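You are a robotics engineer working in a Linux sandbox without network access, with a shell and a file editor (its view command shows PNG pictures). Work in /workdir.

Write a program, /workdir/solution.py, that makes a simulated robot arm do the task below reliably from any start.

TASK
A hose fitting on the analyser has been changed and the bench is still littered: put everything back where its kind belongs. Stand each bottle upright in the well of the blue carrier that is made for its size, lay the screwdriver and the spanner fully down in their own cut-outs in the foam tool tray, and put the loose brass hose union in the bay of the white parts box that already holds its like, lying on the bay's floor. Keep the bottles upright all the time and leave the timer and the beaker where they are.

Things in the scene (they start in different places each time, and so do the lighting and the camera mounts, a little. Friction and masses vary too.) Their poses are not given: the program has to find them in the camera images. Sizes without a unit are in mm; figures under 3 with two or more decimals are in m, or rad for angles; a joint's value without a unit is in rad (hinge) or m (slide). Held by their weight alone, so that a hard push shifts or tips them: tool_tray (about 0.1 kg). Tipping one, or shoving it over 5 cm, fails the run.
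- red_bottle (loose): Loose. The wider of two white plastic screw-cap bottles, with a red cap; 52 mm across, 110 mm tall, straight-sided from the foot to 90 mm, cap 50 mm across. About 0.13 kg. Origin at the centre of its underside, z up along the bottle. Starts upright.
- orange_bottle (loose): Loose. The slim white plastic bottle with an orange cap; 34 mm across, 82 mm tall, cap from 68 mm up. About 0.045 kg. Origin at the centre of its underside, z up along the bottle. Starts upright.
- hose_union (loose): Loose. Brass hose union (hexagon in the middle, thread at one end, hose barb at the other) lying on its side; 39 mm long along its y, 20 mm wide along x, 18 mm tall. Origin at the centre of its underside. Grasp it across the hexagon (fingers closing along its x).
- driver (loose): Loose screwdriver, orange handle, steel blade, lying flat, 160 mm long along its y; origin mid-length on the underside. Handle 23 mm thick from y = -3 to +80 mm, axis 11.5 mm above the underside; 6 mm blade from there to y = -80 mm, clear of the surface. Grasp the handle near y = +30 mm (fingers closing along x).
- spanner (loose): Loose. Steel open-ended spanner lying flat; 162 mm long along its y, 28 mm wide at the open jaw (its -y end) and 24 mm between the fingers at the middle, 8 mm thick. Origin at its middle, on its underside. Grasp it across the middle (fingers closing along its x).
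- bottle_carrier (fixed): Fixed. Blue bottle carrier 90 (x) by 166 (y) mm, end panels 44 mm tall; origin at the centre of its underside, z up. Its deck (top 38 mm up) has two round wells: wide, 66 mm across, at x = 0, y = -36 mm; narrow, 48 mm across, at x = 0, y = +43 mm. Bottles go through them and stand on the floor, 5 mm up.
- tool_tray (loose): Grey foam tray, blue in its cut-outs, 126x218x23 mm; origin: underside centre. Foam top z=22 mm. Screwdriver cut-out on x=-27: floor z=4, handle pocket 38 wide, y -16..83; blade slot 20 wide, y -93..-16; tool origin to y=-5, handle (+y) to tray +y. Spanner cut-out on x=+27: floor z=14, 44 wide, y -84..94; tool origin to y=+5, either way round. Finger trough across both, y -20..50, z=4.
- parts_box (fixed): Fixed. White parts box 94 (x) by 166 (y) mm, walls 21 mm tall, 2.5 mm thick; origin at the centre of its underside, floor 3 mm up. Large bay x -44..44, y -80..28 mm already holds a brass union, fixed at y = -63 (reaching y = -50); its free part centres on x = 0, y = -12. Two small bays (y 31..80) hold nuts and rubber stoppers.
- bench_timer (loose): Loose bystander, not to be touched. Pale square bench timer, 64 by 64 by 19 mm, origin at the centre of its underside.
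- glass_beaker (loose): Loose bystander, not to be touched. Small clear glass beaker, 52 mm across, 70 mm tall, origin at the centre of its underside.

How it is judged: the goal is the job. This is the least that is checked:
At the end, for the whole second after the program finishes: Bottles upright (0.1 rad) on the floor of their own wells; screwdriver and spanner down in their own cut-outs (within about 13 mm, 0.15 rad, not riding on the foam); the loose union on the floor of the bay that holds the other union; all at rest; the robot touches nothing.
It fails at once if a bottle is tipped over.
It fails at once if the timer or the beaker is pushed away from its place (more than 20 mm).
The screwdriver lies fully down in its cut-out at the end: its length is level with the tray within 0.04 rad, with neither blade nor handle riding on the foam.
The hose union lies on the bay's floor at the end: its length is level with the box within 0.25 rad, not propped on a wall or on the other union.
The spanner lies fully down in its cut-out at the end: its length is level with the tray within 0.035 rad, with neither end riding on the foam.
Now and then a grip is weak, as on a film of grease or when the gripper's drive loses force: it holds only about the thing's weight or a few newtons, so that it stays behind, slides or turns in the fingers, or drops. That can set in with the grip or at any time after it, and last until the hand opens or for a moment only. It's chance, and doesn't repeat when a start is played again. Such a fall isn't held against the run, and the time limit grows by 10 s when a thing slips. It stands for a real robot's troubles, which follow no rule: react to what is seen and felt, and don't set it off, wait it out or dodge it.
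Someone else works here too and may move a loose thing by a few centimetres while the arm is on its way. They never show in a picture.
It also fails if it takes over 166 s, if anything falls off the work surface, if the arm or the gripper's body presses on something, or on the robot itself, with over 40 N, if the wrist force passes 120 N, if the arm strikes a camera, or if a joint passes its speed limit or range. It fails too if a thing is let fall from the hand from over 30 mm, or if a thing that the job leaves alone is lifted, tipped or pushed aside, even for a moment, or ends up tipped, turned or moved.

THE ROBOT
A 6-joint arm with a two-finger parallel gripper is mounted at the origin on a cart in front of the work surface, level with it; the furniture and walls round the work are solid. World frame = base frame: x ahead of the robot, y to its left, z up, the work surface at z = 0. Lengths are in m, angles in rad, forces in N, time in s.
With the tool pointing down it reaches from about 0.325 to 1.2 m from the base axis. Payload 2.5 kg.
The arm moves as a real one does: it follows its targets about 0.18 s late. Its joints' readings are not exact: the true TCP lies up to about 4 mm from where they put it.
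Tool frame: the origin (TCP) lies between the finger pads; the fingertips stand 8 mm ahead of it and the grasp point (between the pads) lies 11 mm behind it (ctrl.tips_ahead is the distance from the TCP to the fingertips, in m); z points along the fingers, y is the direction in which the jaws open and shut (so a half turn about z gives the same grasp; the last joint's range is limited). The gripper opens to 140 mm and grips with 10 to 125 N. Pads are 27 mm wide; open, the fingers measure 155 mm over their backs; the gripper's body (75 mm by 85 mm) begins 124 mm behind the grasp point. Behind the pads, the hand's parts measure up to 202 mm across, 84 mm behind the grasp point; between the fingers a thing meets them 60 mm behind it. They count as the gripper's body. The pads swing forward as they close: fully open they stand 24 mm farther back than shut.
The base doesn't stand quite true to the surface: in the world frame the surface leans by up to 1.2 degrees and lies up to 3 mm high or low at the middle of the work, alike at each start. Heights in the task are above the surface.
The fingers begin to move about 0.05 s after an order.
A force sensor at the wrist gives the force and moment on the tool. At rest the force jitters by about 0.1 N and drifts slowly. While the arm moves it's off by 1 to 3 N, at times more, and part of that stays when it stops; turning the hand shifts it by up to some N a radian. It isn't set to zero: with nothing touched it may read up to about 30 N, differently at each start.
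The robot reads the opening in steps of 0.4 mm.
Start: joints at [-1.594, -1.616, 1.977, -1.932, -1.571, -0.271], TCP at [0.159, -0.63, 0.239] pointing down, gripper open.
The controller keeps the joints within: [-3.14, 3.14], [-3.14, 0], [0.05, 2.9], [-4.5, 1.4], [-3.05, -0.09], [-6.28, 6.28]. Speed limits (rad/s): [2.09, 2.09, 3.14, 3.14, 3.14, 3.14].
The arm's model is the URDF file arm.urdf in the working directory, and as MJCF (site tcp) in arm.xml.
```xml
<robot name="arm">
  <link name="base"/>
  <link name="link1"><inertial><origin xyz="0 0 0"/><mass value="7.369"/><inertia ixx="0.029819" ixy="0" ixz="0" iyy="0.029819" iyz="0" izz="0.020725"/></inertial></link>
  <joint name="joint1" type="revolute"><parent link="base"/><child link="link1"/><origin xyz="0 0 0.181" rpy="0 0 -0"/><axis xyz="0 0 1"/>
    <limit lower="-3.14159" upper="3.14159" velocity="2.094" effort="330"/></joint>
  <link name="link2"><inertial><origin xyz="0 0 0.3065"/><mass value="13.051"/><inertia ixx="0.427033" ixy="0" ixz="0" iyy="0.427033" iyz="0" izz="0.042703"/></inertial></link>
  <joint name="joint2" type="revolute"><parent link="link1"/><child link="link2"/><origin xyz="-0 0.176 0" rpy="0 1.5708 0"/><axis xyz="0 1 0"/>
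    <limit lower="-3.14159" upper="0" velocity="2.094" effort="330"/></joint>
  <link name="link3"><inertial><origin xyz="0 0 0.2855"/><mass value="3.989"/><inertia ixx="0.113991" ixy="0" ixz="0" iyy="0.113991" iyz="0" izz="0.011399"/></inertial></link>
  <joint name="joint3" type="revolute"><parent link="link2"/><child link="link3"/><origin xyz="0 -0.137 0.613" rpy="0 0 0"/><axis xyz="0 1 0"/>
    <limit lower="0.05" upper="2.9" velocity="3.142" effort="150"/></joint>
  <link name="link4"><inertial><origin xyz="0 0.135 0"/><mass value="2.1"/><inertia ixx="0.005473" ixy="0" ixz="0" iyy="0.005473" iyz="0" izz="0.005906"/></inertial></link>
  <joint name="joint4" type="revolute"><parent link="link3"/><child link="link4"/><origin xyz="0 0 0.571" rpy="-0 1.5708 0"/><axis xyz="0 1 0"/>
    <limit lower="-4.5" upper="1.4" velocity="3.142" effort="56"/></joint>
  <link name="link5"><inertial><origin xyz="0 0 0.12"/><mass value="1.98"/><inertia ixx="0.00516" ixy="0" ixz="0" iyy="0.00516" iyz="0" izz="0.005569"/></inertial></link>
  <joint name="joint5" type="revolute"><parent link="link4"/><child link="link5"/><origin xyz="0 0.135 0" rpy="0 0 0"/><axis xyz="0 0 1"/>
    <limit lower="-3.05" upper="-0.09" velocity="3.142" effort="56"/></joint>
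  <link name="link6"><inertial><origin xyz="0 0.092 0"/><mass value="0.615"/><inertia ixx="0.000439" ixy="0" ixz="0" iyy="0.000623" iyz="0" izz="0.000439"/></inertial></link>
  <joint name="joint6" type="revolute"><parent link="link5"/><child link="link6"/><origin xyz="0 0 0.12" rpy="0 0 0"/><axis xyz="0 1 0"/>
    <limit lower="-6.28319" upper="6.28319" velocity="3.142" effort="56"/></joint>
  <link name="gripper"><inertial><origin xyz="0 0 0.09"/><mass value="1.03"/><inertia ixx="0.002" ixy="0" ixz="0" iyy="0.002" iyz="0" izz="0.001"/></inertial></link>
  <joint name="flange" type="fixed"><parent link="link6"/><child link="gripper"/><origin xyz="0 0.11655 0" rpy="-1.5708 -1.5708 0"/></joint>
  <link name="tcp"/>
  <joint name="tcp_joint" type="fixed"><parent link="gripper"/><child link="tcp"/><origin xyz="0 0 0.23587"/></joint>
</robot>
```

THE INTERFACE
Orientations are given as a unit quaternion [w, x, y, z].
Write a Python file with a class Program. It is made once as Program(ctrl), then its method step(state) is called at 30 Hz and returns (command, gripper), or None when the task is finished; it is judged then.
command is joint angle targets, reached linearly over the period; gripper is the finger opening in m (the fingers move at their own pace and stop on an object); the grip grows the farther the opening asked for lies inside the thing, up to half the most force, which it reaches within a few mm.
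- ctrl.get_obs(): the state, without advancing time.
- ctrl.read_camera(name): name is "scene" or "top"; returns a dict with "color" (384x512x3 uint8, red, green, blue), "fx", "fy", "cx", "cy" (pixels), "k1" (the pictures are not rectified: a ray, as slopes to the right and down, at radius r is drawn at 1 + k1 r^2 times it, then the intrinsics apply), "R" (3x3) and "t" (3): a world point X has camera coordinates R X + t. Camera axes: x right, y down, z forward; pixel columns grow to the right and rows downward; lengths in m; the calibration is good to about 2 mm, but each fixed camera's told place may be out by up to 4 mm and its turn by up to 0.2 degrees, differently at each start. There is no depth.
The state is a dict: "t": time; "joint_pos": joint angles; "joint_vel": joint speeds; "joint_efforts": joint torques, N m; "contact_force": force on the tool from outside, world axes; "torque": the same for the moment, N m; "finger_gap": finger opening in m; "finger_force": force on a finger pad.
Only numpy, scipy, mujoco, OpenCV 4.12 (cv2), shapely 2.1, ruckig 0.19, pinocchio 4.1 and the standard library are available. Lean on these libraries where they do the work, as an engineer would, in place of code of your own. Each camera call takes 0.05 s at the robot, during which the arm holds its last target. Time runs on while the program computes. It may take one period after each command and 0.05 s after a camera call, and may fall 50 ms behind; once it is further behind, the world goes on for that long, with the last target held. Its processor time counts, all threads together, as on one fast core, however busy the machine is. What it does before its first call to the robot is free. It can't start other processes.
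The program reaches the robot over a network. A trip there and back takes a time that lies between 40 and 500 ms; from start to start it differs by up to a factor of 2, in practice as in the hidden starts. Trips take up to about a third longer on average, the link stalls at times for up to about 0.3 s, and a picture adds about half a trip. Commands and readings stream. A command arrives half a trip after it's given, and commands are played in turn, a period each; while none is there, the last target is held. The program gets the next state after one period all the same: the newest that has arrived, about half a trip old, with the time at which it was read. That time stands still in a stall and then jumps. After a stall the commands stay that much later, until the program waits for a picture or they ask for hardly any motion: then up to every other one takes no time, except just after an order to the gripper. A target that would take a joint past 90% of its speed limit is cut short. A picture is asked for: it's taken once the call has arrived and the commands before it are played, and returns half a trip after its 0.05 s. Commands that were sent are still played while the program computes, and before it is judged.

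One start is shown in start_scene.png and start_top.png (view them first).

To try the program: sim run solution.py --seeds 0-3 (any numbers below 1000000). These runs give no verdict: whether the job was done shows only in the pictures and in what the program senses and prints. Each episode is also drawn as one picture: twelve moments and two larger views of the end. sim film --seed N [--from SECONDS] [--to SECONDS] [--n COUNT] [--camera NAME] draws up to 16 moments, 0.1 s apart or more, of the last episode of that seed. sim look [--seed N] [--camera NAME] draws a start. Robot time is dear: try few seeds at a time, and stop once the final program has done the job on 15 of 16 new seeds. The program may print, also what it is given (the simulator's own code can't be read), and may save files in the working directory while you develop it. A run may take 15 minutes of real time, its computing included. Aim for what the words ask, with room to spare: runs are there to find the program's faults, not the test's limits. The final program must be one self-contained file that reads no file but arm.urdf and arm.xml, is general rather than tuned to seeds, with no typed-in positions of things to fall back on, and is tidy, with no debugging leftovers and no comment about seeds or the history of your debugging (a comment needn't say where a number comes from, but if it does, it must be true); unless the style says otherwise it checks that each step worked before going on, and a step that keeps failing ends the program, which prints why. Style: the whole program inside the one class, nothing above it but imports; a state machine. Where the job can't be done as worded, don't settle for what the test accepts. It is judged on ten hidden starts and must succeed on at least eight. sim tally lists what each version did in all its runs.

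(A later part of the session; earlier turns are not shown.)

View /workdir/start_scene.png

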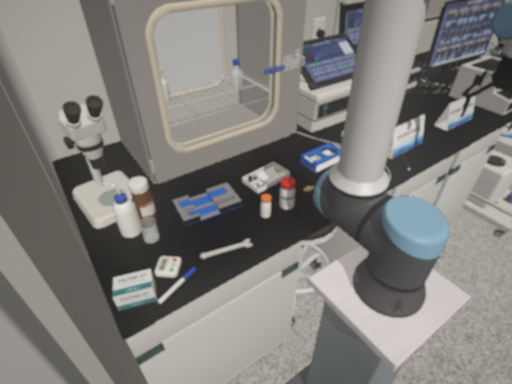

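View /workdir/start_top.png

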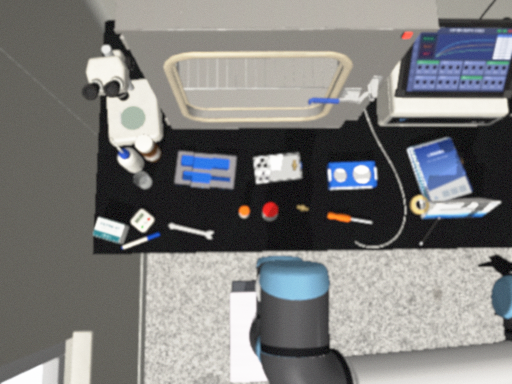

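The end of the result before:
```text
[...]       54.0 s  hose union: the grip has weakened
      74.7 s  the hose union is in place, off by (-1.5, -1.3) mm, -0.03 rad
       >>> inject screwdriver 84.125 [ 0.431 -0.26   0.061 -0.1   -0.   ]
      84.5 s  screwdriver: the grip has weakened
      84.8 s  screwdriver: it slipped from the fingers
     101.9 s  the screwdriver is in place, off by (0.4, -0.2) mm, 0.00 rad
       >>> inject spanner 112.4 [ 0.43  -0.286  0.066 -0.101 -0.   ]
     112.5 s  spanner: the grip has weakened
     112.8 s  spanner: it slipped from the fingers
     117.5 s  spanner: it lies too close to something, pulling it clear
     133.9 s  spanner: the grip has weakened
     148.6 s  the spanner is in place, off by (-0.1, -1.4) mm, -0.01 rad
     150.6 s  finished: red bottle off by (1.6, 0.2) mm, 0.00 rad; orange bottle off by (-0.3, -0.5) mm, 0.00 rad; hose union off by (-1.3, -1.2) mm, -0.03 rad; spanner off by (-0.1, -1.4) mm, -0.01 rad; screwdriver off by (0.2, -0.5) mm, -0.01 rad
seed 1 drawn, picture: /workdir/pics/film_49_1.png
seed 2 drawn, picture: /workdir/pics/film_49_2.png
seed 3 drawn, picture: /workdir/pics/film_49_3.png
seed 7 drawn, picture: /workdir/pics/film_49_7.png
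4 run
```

```bash
cd /workdir; ls -t pics | head -12 | tr '\n' ' '; python3 an.py 812632408 37.0 38 | cut -c1-130; echo; python3 an.py 453684571 19.5 21 | cut -c1-130; python3 an.py 729285608 9.9 12 | cut -c1-130 | awk 'NR%3==0'; echo;  python3 an.py 729285608 15 18.5 | cut -c1-130 | awk 'NR%4==0';echo; python3 an.py 739989796 37.1 39 | cut -c1-130 | awk 'NR%2==0'; python3 an.py 632563804 | tail -7 | cut -c1-700; sim film --seed 0 --from 11.2 --to 12.8 --n 16 --camera top
```

View /workdir/a.png

```text
film_49_7.png film_49_3.png film_49_2.png film_49_1.png film_45_5.png film_45_4.png film_45_3.png film_45_2.png film_45_1.png film_45_0.png film_39_7.png film_39_6.png 37.02 carry    [506.4 -42.9 112.4  22.1   0.1] cz 112.0 op 40.0 gap 47.9 ff 61.9 [ 2.7 -0.5 -1.3] [ 0.02 -0.04  0.04]
37.06 carry    [513.1 -42.9 112.4  22.1   0.1] cz 112.0 op 40.0 gap 47.9 ff 61.9 [ 3.4 -1.1 -1.9] [ 0.03 -0.05  0.02]
37.09 carry    [519.7 -42.9 112.4  22.2   0.1] cz 112.0 op 40.0 gap 47.9 ff 61.9 [ 3.1 -1.3 -1.5] [ 0.04 -0.05  0.01]
37.12 carry    [526.4 -42.9 112.3  22.1   0.1] cz 112.0 op 40.0 gap 47.9 ff 61.9 [ 2.9 -0.5 -1.3] [ 0.02 -0.03  0.01]
37.16 carry    [533.1 -42.9 112.3  22.1   0.1] cz 112.0 op 40.0 gap 47.9 ff 61.9 [ 3.2 -0.1 -2.1] [ 0.03 -0.05  0.02]
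37.19 carry    [539.7 -42.8 112.3  22.1   0.1] cz 112.0 op 40.0 gap 47.9 ff 61.9 [ 3.3 -0.  -2.2] [ 0.04 -0.08  0.01]
37.23 carry    [546.2 -42.8 112.3  22.1   0.1] cz 112.0 op 40.0 gap 47.9 ff 61.9 [ 2.7  0.2 -2. ] [ 0.01 -0.1   0.02]
37.26 carry    [552.5 -42.8 112.3  22.1   0.1] cz 112.0 op 40.0 gap 47.9 ff 61.9 [ 3.9  0.5 -2.3] [ 0.05 -0.14  0.02]
37.29 carry    [558.4 -42.8 112.3  22.1   0.1] cz 112.0 op 40.0 gap 47.9 ff 61.9 [ 3.8  0.7 -0.8] [ 0.03 -0.19  0.02]
37.33 carry    [563.7 -42.8 112.2  22.1   0.1] cz 112.0 op 40.0 gap 52.7 ff 0.0 [4.7 0.4 0.8] [ 0.03 -0.18  0.01]
37.36 carry    [568.3 -42.8 112.3  22.1   0.1] cz 112.0 op 40.0 gap 53.8 ff 0.1 [ 5.3 -0.4  1.1] [ 0.02 -0.32  0.02]
37.39 lower    [572.2 -42.8 112.2  22.1   0. ] cz 112.0 op 40.0 gap 54.2 ff 0.0 [ 4.1 -0.7  0.8] [-0.05 -0.07  0.03]
37.42 lower    [575.1 -42.8 112.2  22.1   0. ] cz 111.6 op 40.0 gap 54.2 ff 0.0 [ 4.5 -0.8  0.3] [ 0.05 -0.25  0.04]
37.46 lower    [577.3 -42.8 112.1  22.2   0. ] cz 110.7 op 40.0 gap 54.2 ff 0.0 [ 4.3 -0.8  0.5] [ 0.03 -0.12  0.02]
37.49 lower    [579.  -42.7 112.1  22.2  -0. ] cz 109.0 op 40.0 gap 54.2 ff 3.0 [ 9.9 -0.   4.6] [ 0.   -2.45  0.05]
37.52 lower    [580.2 -42.7 112.2  22.2  -0. ] cz 106.9 op 40.0 gap 54.2 ff 0.0 [3.6 0.1 0.5] [ 0.05 -0.11  0.01]
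37.56 lower    [581.  -42.7 112.   22.2  -0. ] cz 104.6 op 40.0 gap 54.2 ff 0.2 [4.3 0.  0.4] [ 0.01 -0.34  0.03]
37.59 lower    [581.6 -42.7 111.9  22.2  -0. ] cz 102.4 op 40.0 gap 48.2 ff 0.1 [ 3.6 -0.3  0.9] [ 0.01 -0.22  0.03]
37.62 recover  [582.1 -42.8 111.7  22.1  -0.2] cz 102.4 op 40.0 gap 41.9 ff 24.7 [ 0.9  0.1 20.3] [0.11 1.25 0.02]

19.50 grasp    [ 428.2  146.1   50.4 -130.1   -0.1] cz 50.0 op 40.0 gap 48.2 ff 60.7 [-9.9  0.3 11.9] [0.04 1.57 0.05]
19.53 grasp    [ 428.3  146.1   50.5 -130.1   -0.1] cz 50.0 op 40.0 gap 48.2 ff 61.1 [-8.   0.6  6.8] [0.06 0.8  0.05]
19.57 grasp    [ 428.2  146.1   50.5 -130.1   -0.1] cz 50.0 op 40.0 gap 48.2 ff 61.1 [-7.9  0.6  7.2] [0.05 0.76 0.05]
19.60 grasp    [ 428.3  146.1   50.5 -130.1   -0.1] cz 50.0 op 40.0 gap 48.2 ff 61.1 [-7.9  0.6  7.1] [0.05 0.76 0.06]
19.63 grasp    [ 428.2  146.1   50.5 -130.1   -0.1] cz 50.0 op 40.0 gap 48.2 ff 61.1 [-7.8  0.5  7.1] [0.04 0.76 0.05]
19.67 carry    [ 428.2  146.1   50.5 -130.1   -0.1] cz 50.0 op 40.0 gap 48.2 ff 61.1 [-7.8  0.6  7.2] [0.06 0.76 0.05]
19.70 carry    [ 428.2  146.1   50.5 -130.1   -0.1] cz 50.4 op 40.0 gap 48.2 ff 61.1 [-7.9  0.5  7. ] [0.06 0.76 0.05]
19.73 carry    [ 428.2  146.1   50.5 -130.1   -0.1] cz 51.3 op 40.0 gap 48.2 ff 61.1 [-7.9  0.6  7.2] [0.04 0.75 0.04]
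19.77 carry    [ 428.2  146.1   50.5 -130.1   -0.1] cz 53.2 op 40.0 gap 49.3 ff 39.2 [-5.9  0.7 -1.3] [0.06 0.08 0.08]
19.80 put_back [ 428.   146.1   50.3 -130.1   -0. ] cz 53.2 op 40.0 gap 53.4 ff 0.0 [-6.8  0.7 -1.7] [0.04 0.21 0.06]
9.97 carry    [434.1  -4.6  50.4 131.9  -0.4] cz 50.4 op 40.0 gap 48.6 ff 61.0 [-1.8 -4.2  7.3] [0.29 0.88 0.01]
10.07 put_back [433.9  -4.5  50.2 131.9  -0.2] cz 53.2 op 40.0 gap 53.4 ff 0.0 [ 0.4 -4.9 -1.8] [0.04 0.01 0.02]
10.18 put_back [433.6  -4.4  50.7 131.9   0.1] cz 53.2 op 40.0 gap 54.2 ff 0.0 [ 0.6 -4.8 -1.8] [ 0.04 -0.02  0.05]
10.28 put_back [433.7  -4.4  52.2 131.9  -0. ] cz 53.2 op 40.0 gap 54.2 ff 0.0 [ 0.7 -5.5 -2. ] [ 0.05 -0.01  0.02]
10.38 put_back [434.1  -4.6  53.2 131.9  -0.4] cz 52.5 op 40.0 gap 48.2 ff 61.7 [ 1.4 -5.2 -1.2] [ 0.   -0.21  0.02]
10.47 put_back [433.8  -4.5  53.2 131.9  -0.2] cz 52.0 op 40.0 gap 48.2 ff 61.8 [ 1.2 -5.2 -0.9] [-0.05 -0.18  0.02]
10.57 put_back [434.   -4.6  53.  131.9  -0.4] cz 52.0 op 40.0 gap 48.2 ff 63.1 [-3.5 -3.8 12.8] [ 0.47  1.82 -0.01]
10.68 release  [434.3  -4.8  53.  131.9  -0.7] cz 53.5 op 82.0 gap 48.2 ff 63.5 [-4.6 -3.2 17.9] [ 0.71  2.34 -0.02]
10.78 release  [433.7  -4.5  52.7 131.9  -0.1] cz 53.5 op 82.0 gap 64.2 ff 0.0 [ 0.4 -4.9 -2.2] [0.05 0.01 0.04]
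10.88 release  [433.7  -4.4  53.1 131.9  -0. ] cz 53.9 op 82.0 gap 82.0 ff 0.0 [ 0.9 -4.9 -1.9] [ 0.04 -0.03  0.04]
10.97 release  [433.6  -4.4  53.4 131.9  -0. ] cz 59.6 op 82.0 gap 82.0 ff 0.0 [ 1. -5. -2.] [ 0.05 -0.02  0.03]
11.07 release  [433.5  -4.4  54.1 131.9   0.1] cz 72.9 op 82.0 gap 82.0 ff 0.0 [ 0.5 -4.8 -2.3] [ 0.05 -0.02  0.04]
11.18 release  [433.4  -4.3  58.7 131.9   0.3] cz 87.9 op 82.0 gap 82.0 ff 0.0 [ 0.1 -5.1 -2.7] [ 0.04 -0.01  0.02]
11.28 release  [433.5  -4.4  68.7 131.9   0.3] cz 102.9 op 82.0 gap 82.0 ff 0.0 [ 0.7 -4.3 -2.6] [ 0.04 -0.03  0.  ]
11.38 release  [433.7  -4.5  82.  131.9   0.2] cz 117.8 op 82.0 gap 82.0 ff 0.0 [ 1.  -4.5 -1.9] [ 0.05 -0.03  0.02]
11.47 release  [433.9  -4.5  96.5 131.9   0.1] cz 130.4 op 82.0 gap 82.0 ff 0.0 [ 1.2 -5.5 -3.4] [ 0.04 -0.02  0.04]
11.57 release  [433.9  -4.6 111.2 131.9  -0. ] cz 134.8 op 82.0 gap 82.0 ff 0.0 [ 0.1 -5.1 -2.1] [ 0.05 -0.02  0.02]
11.68 verify   [434.   -4.6 123.8 131.9  -0.2] cz 135.0 op 82.0 gap 82.0 ff 0.0 [-0.  -5.7 -2. ] [ 0.06 -0.01  0.03]
11.78 verify   [434.   -4.6 131.  131.9  -0.3] cz 134.9 op 82.0 gap 82.0 ff 0.0 [ 0.4 -4.8 -1.8] [ 0.06 -0.02  0.01]
11.88 verify   [433.8  -4.6 133.7 131.7   0.6] cz 134.4 op 82.0 gap 82.0 ff 0.0 [ 0.2 -4.9 -1.7] [ 0.08 -0.02  0.02]
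11.97 verify   [433.7  -5.4 134.4 129.6   8.3] cz 133.5 op 82.0 gap 82.0 ff 0.0 [ 0.8 -5.  -1.7] [ 0.15 -0.02  0.01]

15.11 grasp    [435.6  -4.8  50.3 131.9   0.1] cz 50.0 op 110.0 gap 109.8 ff 0.0 [ 0.4 -5.6 -2. ] [ 0.05 -0.02  0.03]
15.24 grasp    [435.6  -4.8  50.1 131.9   0. ] cz 50.0 op 90.0 gap 109.8 ff 0.0 [ 0.5 -5.2 -2. ] [ 0.03 -0.01  0.01]
15.38 grasp    [435.6  -4.8  50.  131.9   0. ] cz 50.0 op 72.7 gap 90.2 ff 0.0 [ 0.5 -5.4 -2.3] [ 0.03 -0.02  0.  ]
15.51 grasp    [435.6  -4.8  50.  131.9  -0. ] cz 50.0 op 64.7 gap 72.0 ff 0.0 [ 0.4 -5.2 -2. ] [ 0.05 -0.02  0.02]
15.64 grasp    [435.6  -4.8  50.  131.9   0. ] cz 50.0 op 56.7 gap 63.8 ff 0.0 [ 0.3 -5.4 -2.2] [ 0.04 -0.01  0.01]
15.78 grasp    [435.6  -4.8  50.  131.9   0. ] cz 50.0 op 48.7 gap 56.0 ff 0.0 [ 0.5 -5.3 -2.2] [ 0.05 -0.03  0.03]
15.91 grasp    [435.8  -5.   50.2 131.9  -0.3] cz 50.0 op 40.7 gap 49.3 ff 44.3 [-4.  -4.7 15.4] [ 0.16  1.69 -0.01]
16.04 grasp    [436.   -5.1  50.4 131.9  -0.4] cz 50.0 op 40.0 gap 48.6 ff 60.9 [-1.9 -4.5  7.4] [0.29 0.94 0.  ]
16.18 carry    [436.   -5.1  50.4 131.9  -0.4] cz 51.3 op 40.0 gap 48.6 ff 60.9 [-1.8 -4.6  7.4] [0.3  0.93 0.02]
16.31 carry    [435.9  -5.   50.6 131.9  -0.2] cz 65.2 op 40.0 gap 48.2 ff 61.7 [ 0.9 -4.9 -2.3] [ 0.03 -0.17  0.03]
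16.44 carry    [435.3  -4.7  55.3 131.9   0.4] cz 90.1 op 40.0 gap 48.2 ff 61.8 [ 0.2 -4.6 -4.5] [ 0.05 -0.02  0.02]
16.57 carry    [435.4  -4.8  71.6 131.9   0.4] cz 108.5 op 40.0 gap 48.2 ff 61.8 [ 0.4 -4.3 -4.3] [ 0.05 -0.02  0.03]
16.71 carry    [436.3  -5.   93.  131.9   0. ] cz 112.0 op 40.0 gap 48.2 ff 61.8 [-0.2 -4.8 -2.6] [0.07 0.05 0.01]
16.84 carry    [442.4  -6.1 106.5 132.   -0.2] cz 112.0 op 40.0 gap 48.2 ff 61.9 [-0.1 -4.2 -3.1] [0.09 0.19 0.02]
16.98 carry    [459.8  -9.4 111.  132.   -0.2] cz 112.0 op 40.0 gap 48.2 ff 61.9 [-0.9 -5.2 -2.1] [0.06 0.1  0.02]
17.11 carry    [483.9 -14.  112.1 131.9  -0. ] cz 112.0 op 40.0 gap 48.2 ff 61.9 [ 0.2 -4.6 -3.3] [ 0.05 -0.    0.02]
17.24 carry    [510.  -18.9 112.3 131.9   0.1] cz 112.0 op 40.0 gap 48.2 ff 61.8 [ 0.4 -5.8 -4.4] [ 0.04 -0.01  0.02]
17.38 carry    [536.6 -23.9 112.3 131.9   0.1] cz 112.0 op 40.0 gap 48.2 ff 61.8 [-0.  -6.1 -4.5] [ 0.04 -0.03  0.  ]
17.51 carry    [562.3 -28.7 112.3 131.9   0.1] cz 114.3 op 40.0 gap 48.2 ff 66.0 [10.8 -2.3 -4.1] [ 0.89 -2.94  0.06]
17.64 carry    [577.3 -31.8 112.6 131.7   0. ] cz 113.8 op 40.0 gap 49.3 ff 18.7 [ 4.2 -6.2 -3.5] [-0.17 -0.72  0.02]
17.77 carry    [568.9 -29.9 113.4 132.    0.2] cz 112.6 op 40.0 gap 49.3 ff 17.3 [-1.4 -4.4 -3.1] [0.11 0.26 0.01]
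17.91 carry    [573.6 -30.7 113.2 132.    0.1] cz 112.0 op 40.0 gap 49.3 ff 17.3 [-0.1 -4.6 -3.5] [0.07 0.1  0.02]
18.04 lower    [583.6 -32.6 112.5 131.9   0.1] cz 111.6 op 40.0 gap 49.3 ff 17.3 [ 1.3 -4.5 -3.5] [ 0.02 -0.13  0.03]
18.18 lower    [588.2 -33.5 112.  131.9   0.1] cz 104.6 op 40.0 gap 49.3 ff 17.3 [ 0.9 -5.3 -2.8] [ 0.04 -0.06  0.03]
18.31 lower    [589.5 -33.7 109.4 131.9  -0. ] cz 99.1 op 40.0 gap 49.3 ff 17.3 [ 0.8 -5.1 -3. ] [ 0.04 -0.03  0.03]
18.44 lower    [589.6 -33.7 103.2 131.9   0.1] cz 99.0 op 40.0 gap 49.3 ff 17.3 [ 0.2 -4.8 -3.2] [ 0.04 -0.01  0.02]

37.15 carry    [ 509.6  297.2  105.2 -122.5   -0. ] cz 105.0 op 22.0 gap 30.4 ff 61.1 [ 0.7 -2.5 -8.9] [ 0.07 -0.05  0.04]
37.22 carry    [ 521.8  297.8  105.2 -122.6   -0. ] cz 105.0 op 22.0 gap 30.4 ff 61.1 [-1.1 -2.1 -9.3] [ 0.04 -0.09  0.03]
37.28 carry    [ 534.6  298.   105.2 -122.7   -0. ] cz 105.0 op 22.0 gap 31.2 ff 35.7 [ 0.7 -3.6 -7.3] [ 0.03 -0.13  0.04]
37.35 carry    [ 547.1  298.1  105.2 -122.8   -0. ] cz 105.0 op 22.0 gap 36.0 ff 0.0 [ 0.1 -0.1 -6.4] [ 0.03 -0.2   0.03]
37.42 carry    [ 558.1  298.2  105.2 -122.9    0. ] cz 105.0 op 22.0 gap 36.0 ff 0.0 [-0.3 -1.9 -7. ] [ 0.04 -0.32  0.04]
37.48 carry    [ 565.7  298.1  105.2 -123.     0. ] cz 105.0 op 22.0 gap 36.0 ff 0.1 [ 0.6 -2.2 -7.1] [ 0.04 -0.35  0.05]
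37.55 lower    [ 570.3  298.1  105.1 -123.     0. ] cz 105.0 op 22.0 gap 35.2 ff 0.1 [-0.3 -2.2 -6.9] [ 0.05 -0.29  0.04]
37.62 lower    [ 573.2  298.1  105.1 -122.9    0. ] cz 103.7 op 22.0 gap 28.9 ff 61.2 [ 0.3 -2.1 -6.9] [ 0.02 -0.19  0.04]
37.68 lower    [ 574.7  298.1  105.  -122.9   -0. ] cz 99.9 op 22.0 gap 28.9 ff 61.2 [-0.4 -2.4 -7.5] [ 0.03 -0.18  0.04]
37.75 lower    [ 575.6  298.1  104.7 -122.9    0. ] cz 95.4 op 22.0 gap 28.9 ff 61.2 [-0.  -2.1 -7.6] [ 0.04 -0.15  0.02]
37.82 lower    [ 576.2  298.2  103.7 -122.9    0.1] cz 92.5 op 22.0 gap 28.9 ff 62.1 [ 0.9 -2.   1.8] [ 0.17 -0.35  0.03]
37.88 put_back [ 577.8  298.5  102.3 -122.9    0.8] cz 105.0 op 22.0 gap 28.9 ff 63.9 [ 2.1 -1.2 23.2] [ 0.48 -0.6   0.01]
37.95 put_back [ 579.7  298.9  101.1 -123.     1.8] cz 104.0 op 22.0 gap 28.9 ff 65.3 [ 5.1  0.9 37.6] [ 1.08 -1.31 -0.02]
38.02 put_back [ 579.5  298.7  101.9 -123.     1.5] cz 104.0 op 22.0 gap 28.9 ff 62.2 [ 6.7 -2.5  4.7] [ 0.01 -2.76  0.07]
38.08 put_back [ 578.7  298.5  102.8 -123.     1.1] cz 104.7 op 22.0 gap 28.9 ff 61.6 [ 2.2 -2.4 -3.8] [-0.03 -1.03  0.06]
38.15 put_back [ 578.2  298.4  103.3 -122.9    1.1] cz 105.0 op 22.0 gap 28.9 ff 61.3 [-0.1 -2.4 -7.3] [-0.03 -0.23  0.03]
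38.22 put_back [ 578.3  298.4  103.7 -123.     1.3] cz 105.0 op 22.0 gap 28.9 ff 61.3 [-0.1 -2.2 -8.1] [ 0.07 -0.2   0.04]
38.28 put_back [ 577.3  297.8  104.2 -123.     1.4] cz 105.0 op 22.0 gap 28.9 ff 61.3 [-0.1 -2.6 -8.2] [ 0.11 -0.3   0.05]
38.35 put_back [ 573.9  296.2  104.7 -123.1    1.6] cz 105.0 op 22.0 gap 28.9 ff 61.7 [ 4.2  0.2 -2.2] [ 0.72 -1.73  0.06]
38.42 put_back [ 567.9  293.2  105.7 -123.1    1.9] cz 105.0 op 22.0 gap 28.9 ff 62.4 [ 7.6 -0.5  5.4] [ 0.66 -2.98  0.1 ]
38.48 put_back [ 559.8  288.9  107.2 -123.2    2.3] cz 105.0 op 22.0 gap 28.9 ff 63.2 [10.9  0.7 14.8] [ 0.77 -4.55  0.08]
38.55 put_back [ 548.4  283.7  107.5 -123.2    2.3] cz 105.0 op 22.0 gap 28.9 ff 63.2 [ 4.4  0.5 11.9] [ 0.65 -2.11  0.04]
38.62 put_back [ 535.7  278.   107.5 -123.2    2.1] cz 105.0 op 22.0 gap 28.9 ff 63.2 [ 4.7 -0.5 12.3] [ 0.65 -1.9   0.05]
38.68 put_back [ 521.2  271.9  106.3 -123.1    1.2] cz 108.3 op 22.0 gap 28.9 ff 61.5 [-1.2 -1.6 -9.4] [ 0.01 -0.03  0.02]
38.75 put_back [ 507.2  265.7  105.5 -123.     0.7] cz 108.2 op 22.0 gap 28.9 ff 61.6 [-1.7 -1.3 -9.2] [ 0.02 -0.11  0.03]
38.82 put_back [ 498.6  262.2  105.5 -122.7    0.4] cz 108.0 op 22.0 gap 28.9 ff 61.5 [-7.8 -4.6 -9.1] [-0.4   1.04  0.02]
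38.88 put_back [ 505.   264.9  106.7 -123.     0.8] cz 107.6 op 22.0 gap 28.9 ff 61.6 [-0.8 -2.4 -8. ] [ 0.08 -0.25  0.04]
38.95 put_back [ 511.4  267.3  107.8 -123.2    1.1] cz 107.0 op 22.0 gap 28.9 ff 61.6 [ 2.2 -1.9 -7.2] [ 0.17 -0.48  0.06]
127.2 approach screwdriver [ 0.5545 -0.2879 -0.0595] [0.87 1.   1.   1.15 3.92]
135.4 inspect tool tray [ 0.5736 -0.2823 -0.0303] [0.93 1.   0.82 1.33 1.14]; red bottle [ 0.5926 -0.0343 -0.0202] [0.99 1.   1.   2.64]; orange bottle [ 0.581   0.0441 -0.4967] [0.99 1.   1.   1.92]; hose union [0.5709 0.2823 0.0345] [0.96 1.   1.   1.89]; spanner [ 0.5328 -0.2868 -0.0571] [0.78 1.   1.   1.83]; screwdriver [ 0.5545 -0.288  -0.0616] [0.8  1.   1.   1.13 3.68]
137.2 approach screwdriver [ 0.5545 -0.288  -0.0603] [0.87 1.   1.   1.15 4.06]
145.4 inspect tool tray [ 0.5736 -0.2823 -0.0308] [0.93 1.   0.82 1.33 1.13]; red bottle [ 0.5926 -0.0343 -0.0213] [0.99 1.   1.   2.67]; orange bottle [0.581  0.0441 0.4504] [0.99 1.   1.   1.93]; hose union [0.5709 0.2823 0.037 ] [0.96 1.   1.   1.8 ]; spanner [ 0.533  -0.2869 -0.0553] [0.78 0.99 1.   1.82]; screwdriver [ 0.5544 -0.288  -0.0617] [0.8  1.   1.   1.12 3.66]
147.2 approach screwdriver [ 0.5545 -0.2879 -0.0601] [0.86 1.   1.   1.15 3.94]
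155.5 inspect tool tray [ 0.5736 -0.2823 -0.03  ] [0.93 1.   0.82 1.32 1.14]; red bottle [ 0.5926 -0.0343 -0.0215] [1.   1.   1.   2.63]; orange bottle [0.581  0.0441 0.2586] [0.99 1.   1.   1.93]; hose union [0.5709 0.282  0.0213] [0.96 1.   1.   1.86]; spanner [ 0.5331 -0.2868 -0.0561] [0.77 1.   1.   1.88]; screwdriver [ 0.5544 -0.2881 -0.0626] [0.79 1.   1.   1.12 3.67]
157.3 approach screwdriver [ 0.5545 -0.2879 -0.0605] [0.87 1.   1.   1.16 4.16]
picture: /workdir/pics/part_0_0.png
```

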